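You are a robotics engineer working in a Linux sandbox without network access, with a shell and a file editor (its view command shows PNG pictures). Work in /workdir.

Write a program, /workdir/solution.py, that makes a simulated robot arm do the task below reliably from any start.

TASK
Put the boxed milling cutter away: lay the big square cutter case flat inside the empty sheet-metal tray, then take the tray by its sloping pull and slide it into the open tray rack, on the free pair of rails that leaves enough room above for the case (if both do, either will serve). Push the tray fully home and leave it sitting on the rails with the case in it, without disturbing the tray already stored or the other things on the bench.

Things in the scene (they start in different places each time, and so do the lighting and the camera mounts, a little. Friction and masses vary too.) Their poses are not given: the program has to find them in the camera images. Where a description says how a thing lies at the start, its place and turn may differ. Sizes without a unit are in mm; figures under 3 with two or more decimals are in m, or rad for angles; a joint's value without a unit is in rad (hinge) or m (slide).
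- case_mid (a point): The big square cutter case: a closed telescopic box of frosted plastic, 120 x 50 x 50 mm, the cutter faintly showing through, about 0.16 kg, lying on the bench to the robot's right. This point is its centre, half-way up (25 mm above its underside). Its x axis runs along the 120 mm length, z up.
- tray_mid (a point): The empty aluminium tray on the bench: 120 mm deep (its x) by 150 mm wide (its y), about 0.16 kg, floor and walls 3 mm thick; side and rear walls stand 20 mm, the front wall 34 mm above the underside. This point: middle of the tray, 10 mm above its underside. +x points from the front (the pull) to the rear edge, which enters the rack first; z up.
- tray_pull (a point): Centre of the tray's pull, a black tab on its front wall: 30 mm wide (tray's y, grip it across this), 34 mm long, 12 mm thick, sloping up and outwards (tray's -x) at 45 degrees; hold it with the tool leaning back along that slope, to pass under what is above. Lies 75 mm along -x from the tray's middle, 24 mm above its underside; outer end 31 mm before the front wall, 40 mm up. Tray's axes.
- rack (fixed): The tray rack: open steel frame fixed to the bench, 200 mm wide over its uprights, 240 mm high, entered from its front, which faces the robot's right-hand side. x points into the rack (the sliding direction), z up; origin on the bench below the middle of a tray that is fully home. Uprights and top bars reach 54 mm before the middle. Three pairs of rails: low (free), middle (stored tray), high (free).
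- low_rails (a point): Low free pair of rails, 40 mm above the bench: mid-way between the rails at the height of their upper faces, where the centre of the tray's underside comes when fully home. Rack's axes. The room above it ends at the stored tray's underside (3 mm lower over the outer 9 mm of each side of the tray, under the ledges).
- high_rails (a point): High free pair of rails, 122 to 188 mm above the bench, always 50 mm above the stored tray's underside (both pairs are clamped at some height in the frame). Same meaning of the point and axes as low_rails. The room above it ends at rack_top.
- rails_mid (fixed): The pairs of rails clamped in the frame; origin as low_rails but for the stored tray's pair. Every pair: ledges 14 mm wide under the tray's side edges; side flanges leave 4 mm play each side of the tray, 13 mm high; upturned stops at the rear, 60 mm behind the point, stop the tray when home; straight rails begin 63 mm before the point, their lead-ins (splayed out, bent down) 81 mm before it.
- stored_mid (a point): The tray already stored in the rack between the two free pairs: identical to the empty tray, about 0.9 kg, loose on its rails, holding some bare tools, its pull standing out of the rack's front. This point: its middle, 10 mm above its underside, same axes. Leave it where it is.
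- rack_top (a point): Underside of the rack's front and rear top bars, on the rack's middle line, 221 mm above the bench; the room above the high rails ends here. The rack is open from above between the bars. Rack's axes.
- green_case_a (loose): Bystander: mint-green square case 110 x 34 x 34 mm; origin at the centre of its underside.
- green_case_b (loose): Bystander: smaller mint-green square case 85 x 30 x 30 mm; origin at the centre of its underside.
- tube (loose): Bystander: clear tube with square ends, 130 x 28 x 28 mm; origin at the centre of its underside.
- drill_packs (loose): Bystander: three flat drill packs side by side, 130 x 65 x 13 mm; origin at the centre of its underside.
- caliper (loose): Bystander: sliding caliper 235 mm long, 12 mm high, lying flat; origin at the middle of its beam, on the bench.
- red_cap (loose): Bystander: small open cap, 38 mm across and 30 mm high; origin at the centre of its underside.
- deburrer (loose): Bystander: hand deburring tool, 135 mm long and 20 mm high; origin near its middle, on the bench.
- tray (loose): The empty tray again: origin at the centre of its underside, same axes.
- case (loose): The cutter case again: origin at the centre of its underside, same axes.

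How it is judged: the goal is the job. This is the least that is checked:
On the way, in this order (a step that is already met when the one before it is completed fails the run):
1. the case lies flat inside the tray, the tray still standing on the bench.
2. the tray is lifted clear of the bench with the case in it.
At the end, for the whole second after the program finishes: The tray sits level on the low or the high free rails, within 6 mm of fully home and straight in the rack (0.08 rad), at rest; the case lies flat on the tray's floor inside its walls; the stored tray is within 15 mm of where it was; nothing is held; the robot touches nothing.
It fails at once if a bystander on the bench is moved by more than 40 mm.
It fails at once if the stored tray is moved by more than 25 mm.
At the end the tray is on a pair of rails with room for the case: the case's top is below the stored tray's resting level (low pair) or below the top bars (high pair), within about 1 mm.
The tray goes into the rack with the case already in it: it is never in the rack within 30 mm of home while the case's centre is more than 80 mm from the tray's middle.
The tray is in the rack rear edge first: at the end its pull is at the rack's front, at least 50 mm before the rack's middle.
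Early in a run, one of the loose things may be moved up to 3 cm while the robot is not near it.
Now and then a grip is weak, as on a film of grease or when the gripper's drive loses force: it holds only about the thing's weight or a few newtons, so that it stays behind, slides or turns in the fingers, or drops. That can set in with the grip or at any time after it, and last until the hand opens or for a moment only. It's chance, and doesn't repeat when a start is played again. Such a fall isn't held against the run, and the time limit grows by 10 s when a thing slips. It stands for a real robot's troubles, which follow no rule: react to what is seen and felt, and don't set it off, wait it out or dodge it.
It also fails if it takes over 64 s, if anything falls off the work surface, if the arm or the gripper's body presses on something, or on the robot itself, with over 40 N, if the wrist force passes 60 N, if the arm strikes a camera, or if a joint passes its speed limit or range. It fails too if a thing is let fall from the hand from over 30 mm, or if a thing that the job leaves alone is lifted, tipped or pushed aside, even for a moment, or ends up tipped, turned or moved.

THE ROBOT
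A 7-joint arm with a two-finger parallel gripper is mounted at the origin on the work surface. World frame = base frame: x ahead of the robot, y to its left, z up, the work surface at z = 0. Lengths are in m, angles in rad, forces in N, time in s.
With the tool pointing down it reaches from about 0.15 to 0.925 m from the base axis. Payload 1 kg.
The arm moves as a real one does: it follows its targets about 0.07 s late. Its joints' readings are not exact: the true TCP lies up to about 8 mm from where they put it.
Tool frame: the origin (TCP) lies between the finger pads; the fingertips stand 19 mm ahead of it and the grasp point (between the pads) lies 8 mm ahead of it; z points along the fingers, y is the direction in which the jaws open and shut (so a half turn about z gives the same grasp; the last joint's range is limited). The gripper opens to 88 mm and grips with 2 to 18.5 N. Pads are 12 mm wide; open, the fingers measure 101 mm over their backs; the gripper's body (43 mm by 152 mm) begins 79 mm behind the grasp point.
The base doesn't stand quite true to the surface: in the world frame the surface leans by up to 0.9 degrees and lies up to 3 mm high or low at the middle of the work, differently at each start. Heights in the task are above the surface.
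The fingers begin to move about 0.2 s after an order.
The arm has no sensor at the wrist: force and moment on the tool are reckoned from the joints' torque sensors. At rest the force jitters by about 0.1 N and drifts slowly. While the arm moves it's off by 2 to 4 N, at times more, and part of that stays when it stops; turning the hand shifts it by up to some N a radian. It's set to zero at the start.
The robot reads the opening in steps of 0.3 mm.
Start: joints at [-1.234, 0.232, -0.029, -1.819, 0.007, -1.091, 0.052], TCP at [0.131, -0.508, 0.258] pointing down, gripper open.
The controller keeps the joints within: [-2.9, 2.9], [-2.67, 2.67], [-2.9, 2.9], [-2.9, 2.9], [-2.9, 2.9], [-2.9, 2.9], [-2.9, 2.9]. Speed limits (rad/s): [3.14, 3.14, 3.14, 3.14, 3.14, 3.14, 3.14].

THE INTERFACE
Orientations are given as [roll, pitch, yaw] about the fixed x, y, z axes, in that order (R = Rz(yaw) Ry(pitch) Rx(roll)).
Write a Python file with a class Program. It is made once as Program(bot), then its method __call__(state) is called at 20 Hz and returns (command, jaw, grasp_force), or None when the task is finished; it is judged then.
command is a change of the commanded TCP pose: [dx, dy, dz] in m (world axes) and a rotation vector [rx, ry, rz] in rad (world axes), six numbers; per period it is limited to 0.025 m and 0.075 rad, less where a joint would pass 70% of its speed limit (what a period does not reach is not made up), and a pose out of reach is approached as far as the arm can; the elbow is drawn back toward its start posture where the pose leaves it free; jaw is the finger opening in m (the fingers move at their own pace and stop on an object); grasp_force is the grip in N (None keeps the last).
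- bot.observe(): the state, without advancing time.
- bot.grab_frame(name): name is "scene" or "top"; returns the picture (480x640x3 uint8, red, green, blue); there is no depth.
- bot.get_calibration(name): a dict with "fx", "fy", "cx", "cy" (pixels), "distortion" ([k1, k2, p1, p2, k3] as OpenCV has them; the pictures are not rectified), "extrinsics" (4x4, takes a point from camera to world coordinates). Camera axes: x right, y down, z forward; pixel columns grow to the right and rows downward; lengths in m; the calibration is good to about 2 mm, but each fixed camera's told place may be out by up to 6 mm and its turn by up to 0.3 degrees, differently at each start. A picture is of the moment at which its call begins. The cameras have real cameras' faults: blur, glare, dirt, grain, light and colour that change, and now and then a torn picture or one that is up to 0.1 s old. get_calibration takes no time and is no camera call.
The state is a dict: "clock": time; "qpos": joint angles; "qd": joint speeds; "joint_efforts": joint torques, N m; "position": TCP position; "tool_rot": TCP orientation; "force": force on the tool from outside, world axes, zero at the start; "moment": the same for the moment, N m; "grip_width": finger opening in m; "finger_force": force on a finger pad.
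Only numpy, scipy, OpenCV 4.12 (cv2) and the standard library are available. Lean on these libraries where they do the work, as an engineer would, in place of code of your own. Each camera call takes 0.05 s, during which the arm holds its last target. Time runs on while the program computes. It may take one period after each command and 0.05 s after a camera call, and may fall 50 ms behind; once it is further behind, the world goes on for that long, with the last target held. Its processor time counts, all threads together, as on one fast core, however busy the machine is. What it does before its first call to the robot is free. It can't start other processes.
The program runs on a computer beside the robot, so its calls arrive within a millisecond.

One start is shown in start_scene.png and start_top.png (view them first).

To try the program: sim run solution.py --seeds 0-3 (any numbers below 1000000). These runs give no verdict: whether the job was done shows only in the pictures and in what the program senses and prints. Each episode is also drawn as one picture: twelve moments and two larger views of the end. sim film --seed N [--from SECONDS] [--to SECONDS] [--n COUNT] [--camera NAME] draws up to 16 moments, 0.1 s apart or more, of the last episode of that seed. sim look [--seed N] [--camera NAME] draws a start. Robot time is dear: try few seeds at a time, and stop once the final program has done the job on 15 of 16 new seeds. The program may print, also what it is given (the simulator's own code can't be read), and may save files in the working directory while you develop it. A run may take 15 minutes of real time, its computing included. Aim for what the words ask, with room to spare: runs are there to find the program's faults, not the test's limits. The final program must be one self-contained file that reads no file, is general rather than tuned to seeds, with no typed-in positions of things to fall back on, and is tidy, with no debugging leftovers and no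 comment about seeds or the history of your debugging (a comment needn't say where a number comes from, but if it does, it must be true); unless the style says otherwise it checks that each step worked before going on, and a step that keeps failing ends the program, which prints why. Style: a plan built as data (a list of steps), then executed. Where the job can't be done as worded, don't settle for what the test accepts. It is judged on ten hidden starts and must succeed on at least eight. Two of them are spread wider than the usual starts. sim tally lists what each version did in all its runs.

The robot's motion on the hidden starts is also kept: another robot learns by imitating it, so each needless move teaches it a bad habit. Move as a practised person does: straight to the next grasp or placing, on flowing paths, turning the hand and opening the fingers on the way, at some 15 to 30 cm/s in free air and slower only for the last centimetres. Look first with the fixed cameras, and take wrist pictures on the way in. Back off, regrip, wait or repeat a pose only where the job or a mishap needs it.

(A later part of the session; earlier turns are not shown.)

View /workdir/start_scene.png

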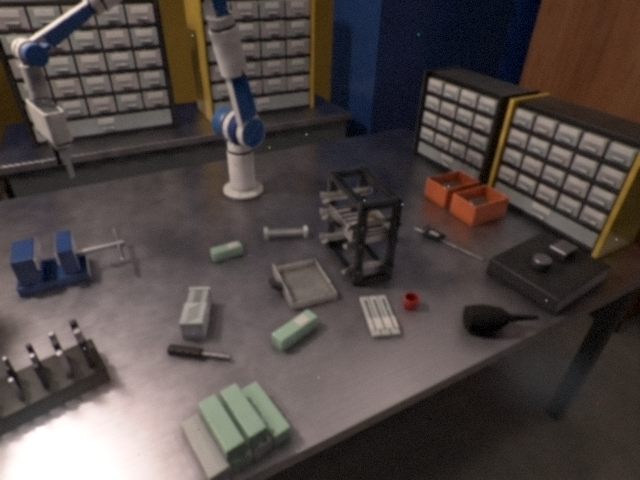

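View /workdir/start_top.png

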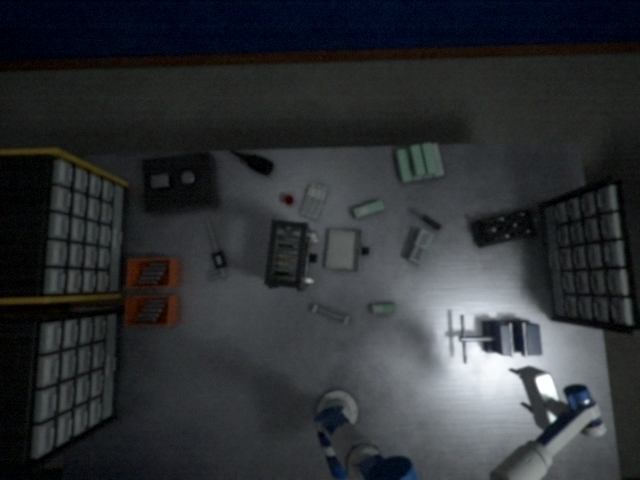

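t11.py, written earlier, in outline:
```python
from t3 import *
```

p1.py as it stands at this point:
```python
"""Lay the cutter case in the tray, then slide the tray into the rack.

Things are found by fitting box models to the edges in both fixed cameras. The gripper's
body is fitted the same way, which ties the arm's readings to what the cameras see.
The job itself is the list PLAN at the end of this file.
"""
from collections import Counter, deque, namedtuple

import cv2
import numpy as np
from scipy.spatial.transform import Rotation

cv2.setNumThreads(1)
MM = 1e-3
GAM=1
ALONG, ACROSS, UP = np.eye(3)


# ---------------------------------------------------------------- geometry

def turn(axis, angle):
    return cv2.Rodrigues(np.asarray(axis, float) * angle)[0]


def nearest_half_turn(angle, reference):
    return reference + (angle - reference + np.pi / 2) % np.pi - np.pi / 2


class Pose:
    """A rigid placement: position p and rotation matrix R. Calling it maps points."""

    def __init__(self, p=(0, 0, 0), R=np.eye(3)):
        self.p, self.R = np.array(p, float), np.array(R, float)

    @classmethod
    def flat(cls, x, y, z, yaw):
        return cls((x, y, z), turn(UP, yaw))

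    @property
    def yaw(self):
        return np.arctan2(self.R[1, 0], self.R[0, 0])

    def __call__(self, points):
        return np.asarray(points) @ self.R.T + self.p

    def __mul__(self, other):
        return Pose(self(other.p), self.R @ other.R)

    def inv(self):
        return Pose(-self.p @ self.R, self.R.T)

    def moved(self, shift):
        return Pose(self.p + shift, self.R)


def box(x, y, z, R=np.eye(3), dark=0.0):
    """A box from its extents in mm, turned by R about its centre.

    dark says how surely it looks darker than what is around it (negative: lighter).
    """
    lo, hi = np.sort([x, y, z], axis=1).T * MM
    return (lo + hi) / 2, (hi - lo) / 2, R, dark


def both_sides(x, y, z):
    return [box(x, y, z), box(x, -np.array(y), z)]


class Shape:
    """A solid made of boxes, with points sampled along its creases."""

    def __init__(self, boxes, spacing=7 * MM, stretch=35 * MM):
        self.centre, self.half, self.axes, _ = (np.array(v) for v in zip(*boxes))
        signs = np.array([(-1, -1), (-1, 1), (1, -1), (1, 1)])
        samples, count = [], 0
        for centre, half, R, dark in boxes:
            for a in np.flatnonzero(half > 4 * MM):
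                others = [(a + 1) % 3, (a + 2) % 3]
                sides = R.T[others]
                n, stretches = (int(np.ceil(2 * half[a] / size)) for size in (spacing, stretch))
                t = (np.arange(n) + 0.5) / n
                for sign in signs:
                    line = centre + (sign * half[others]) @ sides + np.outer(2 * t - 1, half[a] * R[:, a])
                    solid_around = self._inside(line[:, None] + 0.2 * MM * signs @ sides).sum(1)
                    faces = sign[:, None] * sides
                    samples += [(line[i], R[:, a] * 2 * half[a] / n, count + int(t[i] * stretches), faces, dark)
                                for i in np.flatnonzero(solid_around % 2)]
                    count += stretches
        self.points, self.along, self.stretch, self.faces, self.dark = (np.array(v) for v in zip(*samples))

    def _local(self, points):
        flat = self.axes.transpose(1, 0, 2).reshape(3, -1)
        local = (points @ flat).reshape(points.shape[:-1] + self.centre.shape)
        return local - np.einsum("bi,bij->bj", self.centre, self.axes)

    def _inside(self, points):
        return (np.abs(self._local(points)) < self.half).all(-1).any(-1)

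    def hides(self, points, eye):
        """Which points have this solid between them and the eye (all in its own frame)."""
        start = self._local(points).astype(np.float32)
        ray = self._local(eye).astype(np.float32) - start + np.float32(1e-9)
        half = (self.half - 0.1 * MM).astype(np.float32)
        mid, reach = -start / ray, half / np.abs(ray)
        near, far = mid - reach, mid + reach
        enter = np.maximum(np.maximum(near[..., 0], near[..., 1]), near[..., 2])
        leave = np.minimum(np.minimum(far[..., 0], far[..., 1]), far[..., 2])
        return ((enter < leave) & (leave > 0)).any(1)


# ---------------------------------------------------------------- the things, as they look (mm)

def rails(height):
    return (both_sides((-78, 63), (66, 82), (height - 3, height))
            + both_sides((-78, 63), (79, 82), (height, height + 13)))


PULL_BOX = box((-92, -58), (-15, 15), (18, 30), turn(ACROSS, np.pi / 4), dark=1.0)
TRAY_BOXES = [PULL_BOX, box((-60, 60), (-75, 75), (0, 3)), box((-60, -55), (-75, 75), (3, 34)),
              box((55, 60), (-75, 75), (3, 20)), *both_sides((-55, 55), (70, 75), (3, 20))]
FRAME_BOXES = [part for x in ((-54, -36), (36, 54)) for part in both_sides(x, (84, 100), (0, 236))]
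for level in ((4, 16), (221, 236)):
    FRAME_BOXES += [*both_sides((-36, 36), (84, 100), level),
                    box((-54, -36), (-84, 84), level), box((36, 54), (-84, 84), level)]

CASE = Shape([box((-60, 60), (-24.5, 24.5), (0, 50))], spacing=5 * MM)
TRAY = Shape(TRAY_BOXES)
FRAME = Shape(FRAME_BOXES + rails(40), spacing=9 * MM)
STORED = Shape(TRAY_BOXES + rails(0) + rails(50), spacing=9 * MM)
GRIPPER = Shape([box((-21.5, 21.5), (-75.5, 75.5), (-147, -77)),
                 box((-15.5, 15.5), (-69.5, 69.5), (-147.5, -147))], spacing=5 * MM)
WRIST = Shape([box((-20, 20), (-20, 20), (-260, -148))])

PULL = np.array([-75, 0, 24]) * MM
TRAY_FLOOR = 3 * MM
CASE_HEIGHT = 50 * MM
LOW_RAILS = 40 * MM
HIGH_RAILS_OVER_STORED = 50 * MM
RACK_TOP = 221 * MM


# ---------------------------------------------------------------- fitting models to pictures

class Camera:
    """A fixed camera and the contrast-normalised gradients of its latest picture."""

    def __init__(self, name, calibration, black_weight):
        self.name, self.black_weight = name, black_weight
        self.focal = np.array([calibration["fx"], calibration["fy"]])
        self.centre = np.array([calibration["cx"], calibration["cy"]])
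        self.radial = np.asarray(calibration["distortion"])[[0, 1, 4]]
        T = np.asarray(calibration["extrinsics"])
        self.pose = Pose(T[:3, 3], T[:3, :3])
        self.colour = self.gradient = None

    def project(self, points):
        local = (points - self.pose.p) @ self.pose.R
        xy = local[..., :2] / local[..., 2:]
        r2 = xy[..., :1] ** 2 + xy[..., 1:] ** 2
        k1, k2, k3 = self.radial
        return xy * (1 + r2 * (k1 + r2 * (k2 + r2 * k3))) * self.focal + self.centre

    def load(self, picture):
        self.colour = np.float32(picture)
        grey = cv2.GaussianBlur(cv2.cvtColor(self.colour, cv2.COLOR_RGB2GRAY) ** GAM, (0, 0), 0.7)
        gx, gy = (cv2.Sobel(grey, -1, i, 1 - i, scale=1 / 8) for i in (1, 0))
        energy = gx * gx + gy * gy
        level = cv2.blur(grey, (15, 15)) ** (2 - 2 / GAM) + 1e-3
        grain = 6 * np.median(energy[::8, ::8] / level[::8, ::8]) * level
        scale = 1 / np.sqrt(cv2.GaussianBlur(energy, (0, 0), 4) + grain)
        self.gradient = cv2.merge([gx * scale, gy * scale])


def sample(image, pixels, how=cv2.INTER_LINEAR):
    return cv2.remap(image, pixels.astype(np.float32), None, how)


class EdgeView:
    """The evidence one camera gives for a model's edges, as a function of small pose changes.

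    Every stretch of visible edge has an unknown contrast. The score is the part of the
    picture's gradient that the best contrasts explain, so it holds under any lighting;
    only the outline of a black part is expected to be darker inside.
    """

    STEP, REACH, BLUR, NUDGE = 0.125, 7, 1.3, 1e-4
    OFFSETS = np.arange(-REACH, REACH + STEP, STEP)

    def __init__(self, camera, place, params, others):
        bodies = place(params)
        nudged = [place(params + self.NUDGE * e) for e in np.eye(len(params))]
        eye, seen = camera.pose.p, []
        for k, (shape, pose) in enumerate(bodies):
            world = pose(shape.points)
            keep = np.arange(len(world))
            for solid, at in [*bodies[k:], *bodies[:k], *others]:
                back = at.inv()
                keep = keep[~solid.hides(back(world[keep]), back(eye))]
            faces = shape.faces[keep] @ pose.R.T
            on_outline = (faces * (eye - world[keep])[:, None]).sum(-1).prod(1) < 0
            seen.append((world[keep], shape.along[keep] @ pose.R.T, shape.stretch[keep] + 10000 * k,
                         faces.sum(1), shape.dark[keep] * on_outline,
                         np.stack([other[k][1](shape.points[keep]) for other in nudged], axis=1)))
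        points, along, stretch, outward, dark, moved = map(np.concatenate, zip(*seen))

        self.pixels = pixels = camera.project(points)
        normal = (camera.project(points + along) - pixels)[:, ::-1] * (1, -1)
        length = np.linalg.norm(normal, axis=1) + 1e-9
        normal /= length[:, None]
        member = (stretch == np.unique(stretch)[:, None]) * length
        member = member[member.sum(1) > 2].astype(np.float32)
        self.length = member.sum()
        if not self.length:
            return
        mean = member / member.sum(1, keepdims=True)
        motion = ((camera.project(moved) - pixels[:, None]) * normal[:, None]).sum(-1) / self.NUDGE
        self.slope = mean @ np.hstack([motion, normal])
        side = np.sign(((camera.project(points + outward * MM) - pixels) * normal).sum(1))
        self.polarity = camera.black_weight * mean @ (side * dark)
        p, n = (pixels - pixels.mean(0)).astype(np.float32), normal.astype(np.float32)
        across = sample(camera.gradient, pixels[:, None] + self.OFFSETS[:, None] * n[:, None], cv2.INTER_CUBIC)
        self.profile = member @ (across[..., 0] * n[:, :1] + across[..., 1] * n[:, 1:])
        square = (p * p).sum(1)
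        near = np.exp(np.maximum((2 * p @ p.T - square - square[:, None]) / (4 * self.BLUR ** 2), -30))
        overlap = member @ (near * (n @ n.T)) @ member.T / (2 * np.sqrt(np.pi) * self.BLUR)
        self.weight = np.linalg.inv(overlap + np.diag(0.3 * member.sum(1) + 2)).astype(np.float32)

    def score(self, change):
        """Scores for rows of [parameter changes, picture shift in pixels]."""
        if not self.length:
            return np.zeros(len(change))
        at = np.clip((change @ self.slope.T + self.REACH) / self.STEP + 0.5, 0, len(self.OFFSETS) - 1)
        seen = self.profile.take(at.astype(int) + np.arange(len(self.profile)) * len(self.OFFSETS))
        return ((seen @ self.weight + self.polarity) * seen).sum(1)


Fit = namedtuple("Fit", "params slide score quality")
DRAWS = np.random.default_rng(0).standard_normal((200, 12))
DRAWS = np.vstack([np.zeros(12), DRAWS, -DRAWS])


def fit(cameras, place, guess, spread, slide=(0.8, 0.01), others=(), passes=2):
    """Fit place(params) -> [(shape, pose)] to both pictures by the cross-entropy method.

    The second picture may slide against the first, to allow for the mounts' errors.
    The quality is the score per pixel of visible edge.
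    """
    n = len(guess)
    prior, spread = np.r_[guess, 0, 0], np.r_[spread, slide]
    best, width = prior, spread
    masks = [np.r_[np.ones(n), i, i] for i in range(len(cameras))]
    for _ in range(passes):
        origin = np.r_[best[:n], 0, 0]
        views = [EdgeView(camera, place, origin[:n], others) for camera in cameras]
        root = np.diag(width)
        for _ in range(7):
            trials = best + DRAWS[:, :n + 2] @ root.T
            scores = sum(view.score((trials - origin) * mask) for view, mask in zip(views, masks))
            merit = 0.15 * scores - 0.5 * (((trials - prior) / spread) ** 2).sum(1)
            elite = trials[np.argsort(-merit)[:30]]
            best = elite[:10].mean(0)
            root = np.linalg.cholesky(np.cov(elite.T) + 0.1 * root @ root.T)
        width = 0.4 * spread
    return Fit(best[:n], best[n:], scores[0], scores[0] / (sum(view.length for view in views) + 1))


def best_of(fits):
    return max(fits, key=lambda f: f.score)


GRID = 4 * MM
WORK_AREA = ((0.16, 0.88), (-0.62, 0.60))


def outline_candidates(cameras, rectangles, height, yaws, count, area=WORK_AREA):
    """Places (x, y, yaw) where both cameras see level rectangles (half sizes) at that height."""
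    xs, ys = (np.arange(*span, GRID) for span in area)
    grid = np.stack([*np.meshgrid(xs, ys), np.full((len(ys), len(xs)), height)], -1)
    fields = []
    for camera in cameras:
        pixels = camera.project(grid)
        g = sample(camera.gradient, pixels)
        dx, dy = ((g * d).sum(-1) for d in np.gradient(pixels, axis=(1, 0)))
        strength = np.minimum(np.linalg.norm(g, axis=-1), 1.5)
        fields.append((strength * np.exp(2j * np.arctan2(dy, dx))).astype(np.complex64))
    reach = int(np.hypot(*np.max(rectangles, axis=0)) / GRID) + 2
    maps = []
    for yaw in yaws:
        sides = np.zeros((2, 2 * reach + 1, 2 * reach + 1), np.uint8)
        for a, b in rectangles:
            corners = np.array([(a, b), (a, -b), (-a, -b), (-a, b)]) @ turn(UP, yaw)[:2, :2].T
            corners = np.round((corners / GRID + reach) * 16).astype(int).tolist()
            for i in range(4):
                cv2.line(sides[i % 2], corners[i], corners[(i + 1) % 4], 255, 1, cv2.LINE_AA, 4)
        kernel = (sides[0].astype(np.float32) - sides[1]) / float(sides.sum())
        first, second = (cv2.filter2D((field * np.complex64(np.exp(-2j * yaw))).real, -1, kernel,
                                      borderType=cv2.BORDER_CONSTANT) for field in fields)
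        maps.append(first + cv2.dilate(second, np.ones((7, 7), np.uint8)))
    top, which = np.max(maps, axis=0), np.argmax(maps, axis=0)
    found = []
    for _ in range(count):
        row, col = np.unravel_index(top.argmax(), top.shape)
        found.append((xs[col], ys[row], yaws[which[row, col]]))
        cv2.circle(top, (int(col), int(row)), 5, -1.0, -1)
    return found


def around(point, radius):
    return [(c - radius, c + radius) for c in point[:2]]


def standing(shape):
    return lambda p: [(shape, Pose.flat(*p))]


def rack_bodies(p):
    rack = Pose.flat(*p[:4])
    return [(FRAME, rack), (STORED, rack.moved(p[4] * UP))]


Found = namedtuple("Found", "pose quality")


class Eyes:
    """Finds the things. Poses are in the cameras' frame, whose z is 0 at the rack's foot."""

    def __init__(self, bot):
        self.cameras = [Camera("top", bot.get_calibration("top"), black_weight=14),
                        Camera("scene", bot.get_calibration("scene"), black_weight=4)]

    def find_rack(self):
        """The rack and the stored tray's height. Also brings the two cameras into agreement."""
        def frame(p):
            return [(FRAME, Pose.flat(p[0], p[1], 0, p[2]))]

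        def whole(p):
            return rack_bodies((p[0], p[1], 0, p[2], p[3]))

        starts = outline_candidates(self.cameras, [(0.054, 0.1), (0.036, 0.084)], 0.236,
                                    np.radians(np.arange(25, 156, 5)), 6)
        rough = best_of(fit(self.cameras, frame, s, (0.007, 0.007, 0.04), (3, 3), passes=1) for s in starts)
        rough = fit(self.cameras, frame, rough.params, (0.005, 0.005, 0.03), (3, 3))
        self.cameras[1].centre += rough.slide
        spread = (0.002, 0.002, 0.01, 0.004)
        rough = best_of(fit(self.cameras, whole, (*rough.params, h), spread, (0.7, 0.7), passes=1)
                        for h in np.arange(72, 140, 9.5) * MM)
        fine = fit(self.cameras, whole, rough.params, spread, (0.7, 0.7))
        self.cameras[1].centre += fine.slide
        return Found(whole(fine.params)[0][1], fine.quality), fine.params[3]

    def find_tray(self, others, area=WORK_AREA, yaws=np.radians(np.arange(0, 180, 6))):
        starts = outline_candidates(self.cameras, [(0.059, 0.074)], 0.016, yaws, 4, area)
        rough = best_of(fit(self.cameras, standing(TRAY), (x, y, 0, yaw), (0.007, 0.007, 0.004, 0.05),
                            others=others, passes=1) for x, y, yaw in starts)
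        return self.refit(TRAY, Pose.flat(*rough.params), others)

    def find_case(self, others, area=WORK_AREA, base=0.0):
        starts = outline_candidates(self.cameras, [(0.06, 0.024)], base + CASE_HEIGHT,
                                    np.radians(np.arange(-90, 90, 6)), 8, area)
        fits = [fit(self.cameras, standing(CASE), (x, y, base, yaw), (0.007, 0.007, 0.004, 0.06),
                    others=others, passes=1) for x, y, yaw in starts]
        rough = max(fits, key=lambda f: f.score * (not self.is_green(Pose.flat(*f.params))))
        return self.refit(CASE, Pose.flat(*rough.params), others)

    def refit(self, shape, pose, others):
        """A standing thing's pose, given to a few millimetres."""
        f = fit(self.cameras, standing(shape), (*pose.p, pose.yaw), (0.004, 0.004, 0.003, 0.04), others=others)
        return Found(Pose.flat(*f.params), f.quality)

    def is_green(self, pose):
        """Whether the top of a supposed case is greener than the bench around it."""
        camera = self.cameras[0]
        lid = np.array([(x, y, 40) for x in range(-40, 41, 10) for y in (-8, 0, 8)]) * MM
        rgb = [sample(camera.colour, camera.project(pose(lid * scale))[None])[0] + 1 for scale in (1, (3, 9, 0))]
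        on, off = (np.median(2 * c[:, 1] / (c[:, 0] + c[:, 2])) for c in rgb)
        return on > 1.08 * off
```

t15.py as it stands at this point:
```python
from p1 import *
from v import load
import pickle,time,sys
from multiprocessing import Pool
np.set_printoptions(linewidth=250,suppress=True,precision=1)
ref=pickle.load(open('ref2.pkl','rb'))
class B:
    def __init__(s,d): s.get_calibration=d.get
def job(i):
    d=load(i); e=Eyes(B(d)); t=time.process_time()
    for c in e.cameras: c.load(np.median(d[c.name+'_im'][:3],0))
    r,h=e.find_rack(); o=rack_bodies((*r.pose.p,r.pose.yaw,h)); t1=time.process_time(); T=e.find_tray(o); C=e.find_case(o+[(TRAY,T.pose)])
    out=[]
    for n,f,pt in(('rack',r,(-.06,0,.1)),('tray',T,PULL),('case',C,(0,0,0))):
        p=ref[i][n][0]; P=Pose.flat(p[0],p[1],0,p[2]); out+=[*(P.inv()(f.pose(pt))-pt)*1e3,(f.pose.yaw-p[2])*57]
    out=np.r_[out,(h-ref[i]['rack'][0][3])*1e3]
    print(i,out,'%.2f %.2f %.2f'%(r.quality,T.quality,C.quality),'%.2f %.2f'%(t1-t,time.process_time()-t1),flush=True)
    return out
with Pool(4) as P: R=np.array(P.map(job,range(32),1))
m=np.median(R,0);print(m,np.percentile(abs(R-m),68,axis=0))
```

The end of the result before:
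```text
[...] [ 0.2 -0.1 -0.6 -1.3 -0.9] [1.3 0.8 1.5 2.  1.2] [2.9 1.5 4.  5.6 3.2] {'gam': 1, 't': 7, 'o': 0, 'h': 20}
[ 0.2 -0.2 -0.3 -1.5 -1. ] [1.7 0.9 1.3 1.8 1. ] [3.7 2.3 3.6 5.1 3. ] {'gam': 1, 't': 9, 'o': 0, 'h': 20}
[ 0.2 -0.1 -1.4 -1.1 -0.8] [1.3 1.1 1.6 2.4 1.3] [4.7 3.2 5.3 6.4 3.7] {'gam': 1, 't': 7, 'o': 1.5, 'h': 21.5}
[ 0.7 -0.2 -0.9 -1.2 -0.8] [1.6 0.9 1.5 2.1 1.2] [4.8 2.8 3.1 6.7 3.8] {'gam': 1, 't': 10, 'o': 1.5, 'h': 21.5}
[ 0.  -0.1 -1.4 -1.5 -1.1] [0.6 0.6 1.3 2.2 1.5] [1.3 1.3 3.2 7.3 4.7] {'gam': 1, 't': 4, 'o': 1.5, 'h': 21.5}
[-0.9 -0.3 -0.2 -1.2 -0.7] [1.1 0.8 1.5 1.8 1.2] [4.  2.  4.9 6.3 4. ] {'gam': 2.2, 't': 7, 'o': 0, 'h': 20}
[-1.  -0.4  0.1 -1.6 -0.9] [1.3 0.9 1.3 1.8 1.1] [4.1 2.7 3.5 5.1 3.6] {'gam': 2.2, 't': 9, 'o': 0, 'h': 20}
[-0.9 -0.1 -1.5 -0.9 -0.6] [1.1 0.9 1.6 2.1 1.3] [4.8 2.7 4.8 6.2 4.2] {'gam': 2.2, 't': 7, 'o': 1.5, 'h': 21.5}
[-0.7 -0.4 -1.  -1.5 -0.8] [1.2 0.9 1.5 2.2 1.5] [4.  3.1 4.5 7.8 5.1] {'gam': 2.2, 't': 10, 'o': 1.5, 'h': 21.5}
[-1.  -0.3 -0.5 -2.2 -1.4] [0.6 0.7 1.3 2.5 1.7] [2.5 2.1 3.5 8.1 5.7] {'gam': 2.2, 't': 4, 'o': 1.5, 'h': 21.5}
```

```bash
cd /workdir; export OMP_NUM_THREADS=1 OPENBLAS_NUM_THREADS=1
cat > t18.py <<'E'
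from t11 import *
ref=pickle.load(open('ref2.pkl','rb')); A=[[] for _ in range(5)]
for i in range(32):
    if i in(22,10,29): continue
    cs=sharpcams(i)
    def rect(k,name,U,V,f):
        p,s=ref[i][name]; u,v=np.meshgrid(np.arange(*U,.25),np.arange(*V,-.25))
        a=np.log(sample(cs[k].grey,cs[k].project(Pose.flat(p[0],p[1],0,p[2])(np.stack(f(u,v),-1)*MM))+2*s*k)+20); return (a-a.mean())/a.std()
    h=ref[i]['rack'][0][3]*1e3
    A[0].append(rect(1,'case',(-100,80),(50,-50),lambda u,v:(u,v,0*u+50)))
    A[1].append(rect(1,'rack',(-100,80),(90,-50),lambda u,v:(u,0*u+79,v+h)))
    A[2].append(rect(1,'rack',(-100,80),(90,-50),lambda u,v:(u,0*u-82,v+h)))
    A[3].append(rect(0,'rack',(-100,80),(120,-120),lambda u,v:(u,v,0*u+h+50)))
    A[4].append(rect(1,'rack',(-100,80),(80,-20),lambda u,v:(u,0*u-82,v)))
m=[cv2.cvtColor(cv2.normalize(np.mean(a,0),None,0,255,cv2.NORM_MINMAX).astype(np.uint8),cv2.COLOR_GRAY2BGR) for a in A]
cv2.rectangle(m[0],(160,100),(640,300),(0,0,255))
for a,zs,top in((m[1],(0,50),90),(m[2],(0,50),90),(m[4],(40,),80)):
    for z in zs: cv2.rectangle(a,(37*4,(top-z-13)*4),(163*4,(top-z+3)*4),(0,0,255))
for g in(-1,1): cv2.rectangle(m[3],(37*4,(120+g*66)*4),(163*4,(120+g*82)*4),(0,0,255))
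cv2.imwrite('pics/a.png',np.hstack([np.vstack(m[:2]),np.vstack([m[2],m[4]]),m[3]]))
E
python3 t18.py
```

View /workdir/pics/a.png

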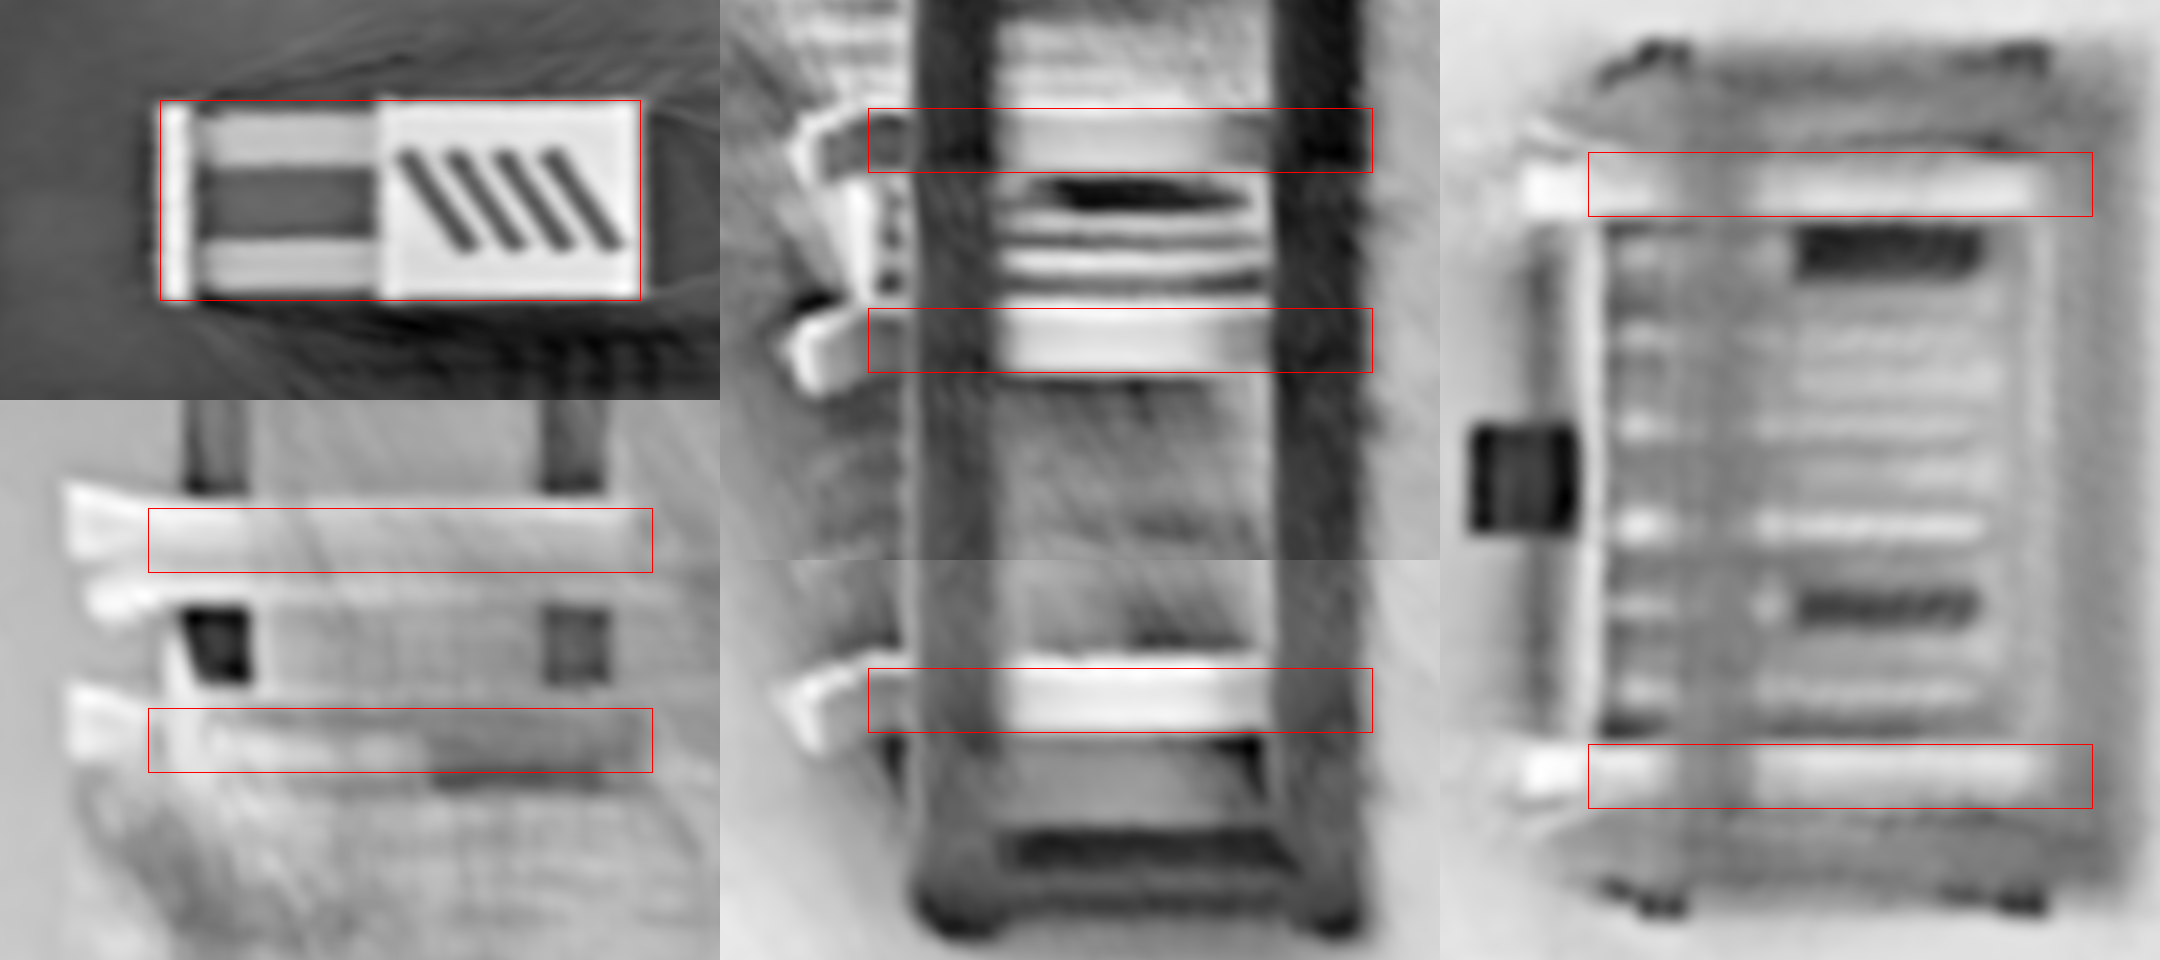

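```bash
cd /workdir; export OMP_NUM_THREADS=1 OPENBLAS_NUM_THREADS=1
cat > ed.py <<'E'
class Ed:
    def __init__(s,f): s.f=f; s.s=open(f).read()
    def __call__(s,a,b):
        assert s.s.count(a)==1,(s.s.count(a),a)
        s.s=s.s.replace(a,b); open(s.f,'w').write(s.s)
    def between(s,a,b,new):
        i=s.s.index(a); j=s.s.index(b,i); s.s=s.s[:i]+new+s.s[j:]; open(s.f,'w').write(s.s)
E
python3 - <<'E'
from ed import Ed
R=Ed('p1.py')
R("cv2.COLOR_RGB2GRAY) ** GAM, (0, 0), 0.7)","cv2.COLOR_RGB2GRAY), (0, 0), 0.7)")
R("level = cv2.blur(grey, (15, 15)) ** (2 - 2 / GAM) + 1e-3\n        grain = 6 * np.median(energy[::8, ::8] / level[::8, ::8]) * level","grain = 6 * np.median(energy[::8, ::8]) + 1e-3")
R("GAM=1\n","")
R.between("def both_sides","class Shape",'''def both_sides(*args, **options):
    """A box and its mirror image in y."""
    centre, half, R, dark = box(*args, **options)
    mirror = np.diag([1, -1, 1])
    return [(centre, half, R, dark), (mirror @ centre, half, mirror @ R @ mirror, dark)]


''')
R.between("def rails(","PULL_BOX",'''def rails(z):
    return [*both_sides((-63, 63), (66, 82), (z - 3, z), dark=-0.1),
            *both_sides((-63, 63), (79, 82), (z, z + 14), dark=-0.1),
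            *both_sides((-82, -63), (66, 80), (z - 7, z - 4), turn(ACROSS, -0.4), dark=-0.1),
            *both_sides((-82, -63), (83, 86), (z, z + 14), turn(UP, -0.4), dark=-0.1)]


''')
R("(3, 20))]\nFRAME","(3, 20))]\nTRAY_SHEEN = box((-48, 48), (-63, 63), (3, 3.5))\nFRAME")
R("Shape(TRAY_BOXES)","Shape(TRAY_BOXES + [TRAY_SHEEN])")
R("Shape([box((-60, 60), (-24.5, 24.5), (0, 50))], spacing=5 * MM)","Shape([box((-60, 60), (-24.5, 24.5), (0, 50)), box((-52, -7), (-10, 10), (50, 50.4), dark=0.1),\n              box((4, 52), (-10, 10), (50, 50.4), dark=0.1)], spacing=5 * MM)")
R("""        rough = fit(self.cameras, frame, rough.params, (0.005, 0.005, 0.03), (3, 3))
""","""        side = np.array([-np.sin(rough.params[2]), np.cos(rough.params[2]), 0])
        rough = best_of(fit(self.cameras, frame, rough.params + step * side, (0.005, 0.005, 0.03), (3, 3))
                        for step in (-0.01, 0, 0.01))
""")
R("rough = max(fits, key=lambda f: f.score *","rough = max(fits, key=lambda f: f.quality *")
E
sed -i 's/C=e.find_case(o+\[(TRAY,T.pose)\])/C=e.find_case(o+[(TRAY,T.pose)],((.16,.88),(-.62,.05)))/' t15.py
python3 t15.py | sort -n
```

```text
0 [-0.6  0.2  0.  -0.1 -0.6 -1.4 -2.2 -0.2  1.1 -2.4 -5.1 -0.  -7.3] 0.61 0.82 0.85 1.00 0.38
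[ 0.   0.1  0.  -0.2  0.8 -0.3 -1.2 -0.6 -0.5 -0.8 -0.6  0.  -0.1] [0.7 0.5 0.  0.3 1.4 0.8 3.3 1.3 1.1 1.7 4.4 0.7 1. ]
1 [ 0.7  1.1  0.  -0.4  0.7 -0.4 -3.6 -1.5 -0.3 -1.  -2.4 -0.3  0.9] 0.58 0.92 0.96 0.98 0.38
2 [ 0.2 -0.1  0.  -0.   0.1 -2.  -1.9 -3.1  1.1 -2.7 -6.5  0.3  0.9] 0.57 1.02 0.77 1.04 0.38
3 [-0.8  0.1  0.   0.2 -1.5  0.5 -2.7  2.7  1.2 -0.5 -5.  -0.9  0.3] 0.66 0.74 0.90 0.97 0.38
4 [-1.  -0.5  0.  -0.5  0.3 -0.   0.5 -0.6 -0.5 -2.2 -3.2 -0.6 -0.5] 0.61 0.91 1.00 0.96 0.38
5 [ 0.4  0.6  0.  -0.6  1.1  1.2  2.   1.  -1.  -0.6  1.   0.5 -1.2] 0.76 0.89 0.62 0.90 0.38
6 [ 0.6  0.   0.  -0.1  1.2 -0.5 -1.2 -1.6 -0.5 -1.3 -3.2  0.1  0.5] 0.77 1.05 0.93 0.88 0.38
7 [-1.   0.6 -0.  -0.2 -0.8 -1.7 -5.4  0.8 -5.6 -3.8 -9.1 -0.3  2.9] 0.55 0.74 0.87 0.99 0.38
8 [-0.6  0.1  0.   0.3 -2.3 -0.9 -3.5 -0.1 -0.6 -1.6 -4.3  0.5  3.5] 0.53 0.65 0.90 1.01 0.40
9 [ -0.4  -0.6   0.    0.1 -14.7  -7.4   7.2  -0.2  -1.6  -1.4  -5.4   0.3  -0.1] 0.60 0.90 0.86 1.01 0.40
10 [ -0.5 -14.    0.   -0.   -0.7  -2.1  -0.   -2.2   0.2   0.4   1.3   0.6  -0.7] 0.61 0.78 0.84 0.99 0.40
11 [ 1.1  0.2  0.  -0.2  0.2  1.1 -0.   0.  -0.1  0.1  1.8 -0.4 -1.5] 0.59 0.92 0.82 0.96 0.39
12 [ 0.2  0.3  0.  -0.4  0.8 -0.4  2.9 -0.8  0.5  1.2  3.5 -1.  -0.9] 0.76 0.97 0.85 0.92 0.39
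13 [ 0.2  0.4 -0.  -0.5  1.6  0.2  0.4 -1.4 -0.5 -0.5  0.7 -0.3 -0.2] 0.65 0.95 0.91 1.02 0.39
14 [ 0.1  0.5  0.  -0.6  1.5  0.1 -6.  -2.7  4.2 -9.4  0.5  1.2 -0.9] 0.62 0.86 0.71 0.94 0.38
15 [-0.9  0.9  0.  -0.2 -0.1 -0.6  5.   0.1  0.6 -0.9  0.5  0.7  0.2] 0.68 0.78 0.85 0.91 0.38
16 [ 0.4  0.7  0.  -0.1  1.2 -0.7 -3.  -0.3 -0.6 -2.3 -4.1 -0.   0.7] 0.52 0.99 0.80 1.00 0.39
17 [ 0.5 -0.1  0.   0.   2.  -0.2 -1.2 -4.2  1.5  1.1  3.8  0.1  0.2] 0.59 0.83 0.81 1.02 0.39
18 [ -0.5   0.5   0.   -0.2  -1.6  -0.5  -5.2  -0.6  -3.3  -4.2 -10.4  -1.1  -1.3] 0.66 0.72 0.84 0.91 0.38
19 [ 0.1  0.3  0.  -0.4  0.9 -0.9 -1.6 -0.5 -1.2 -2.3 -3.5  1.2 -1.2] 0.76 0.95 0.87 0.92 0.38
20 [-0.3  0.5 -0.  -0.5  0.1  0.5  0.8 -1.1  0.2  0.3  4.7 -0.8 -0.3] 0.58 0.84 0.87 0.97 0.41
21 [ 0.2 -0.4  0.   0.   3.9 -0.   5.3 -3.3 -1.9  2.2  5.1 -1.1 -0.6] 0.54 0.82 0.62 1.00 0.41
22 [-0.7  0.2  0.  -0.3 10.1  0.5 -1.3 -1.9 10.4 15.3  2.2 -0.5 -0.4] 0.46 0.56 0.82 0.98 0.42
23 [-0.5 -0.   0.  -0.3  1.3  0.7  0.6 -0.8 -0.3  1.2  2.3 -0.8  1. ] 0.71 0.84 0.89 1.08 0.41
24 [-1.   0.3 -0.  -0.2 -2.1  0.5 -4.5 -1.9 -1.4 -2.5 -5.6  0.9 -0.1] 0.63 0.73 0.82 0.97 0.40
25 [ 1.  -1.5  0.  -0.   2.   0.9  6.1  0.4 -0.4  0.3  4.  -0.5  0.7] 0.53 0.81 0.83 0.99 0.39
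26 [-0.1 -0.2  0.  -0.2  1.3 -0.4 -4.1 -0.5  0.3 -0.1 -1.7  0.3  0.5] 0.67 0.85 0.96 1.03 0.40
27 [ 0.5 -0.4  0.   0.3  1.5 -0.1 -3.6 -0.7 -0.9 -1.1 -5.1  0.2 -1.1] 0.59 1.03 0.96 1.04 0.40
28 [-0.5 -0.5  0.  -0.3 -1.8 -0.5  2.8  0.2 -1.2 -0.1  2.7  0.2 -0. ] 0.65 0.71 0.96 1.00 0.40
29 [ 0.9 15.7  0.  -0.6  1.3  0.4  0.1  1.9 -0.8  0.6  5.   0.3  0.2] 0.62 0.89 0.83 1.08 0.39
30 [-0.5 -0.4 -0.  -0.2 -0.3  0.2  0.7 -0.5 -0.4  0.7  0.9  0.4 -0.1] 0.74 0.99 0.95 1.01 0.40
31 [ 1.1 -0.2  0.   0.   2.2 -1.2 -2.  -1.8 -0.7 -2.5 -4.4 -0.2 -2. ] 0.65 0.85 0.91 1.01 0.39
```

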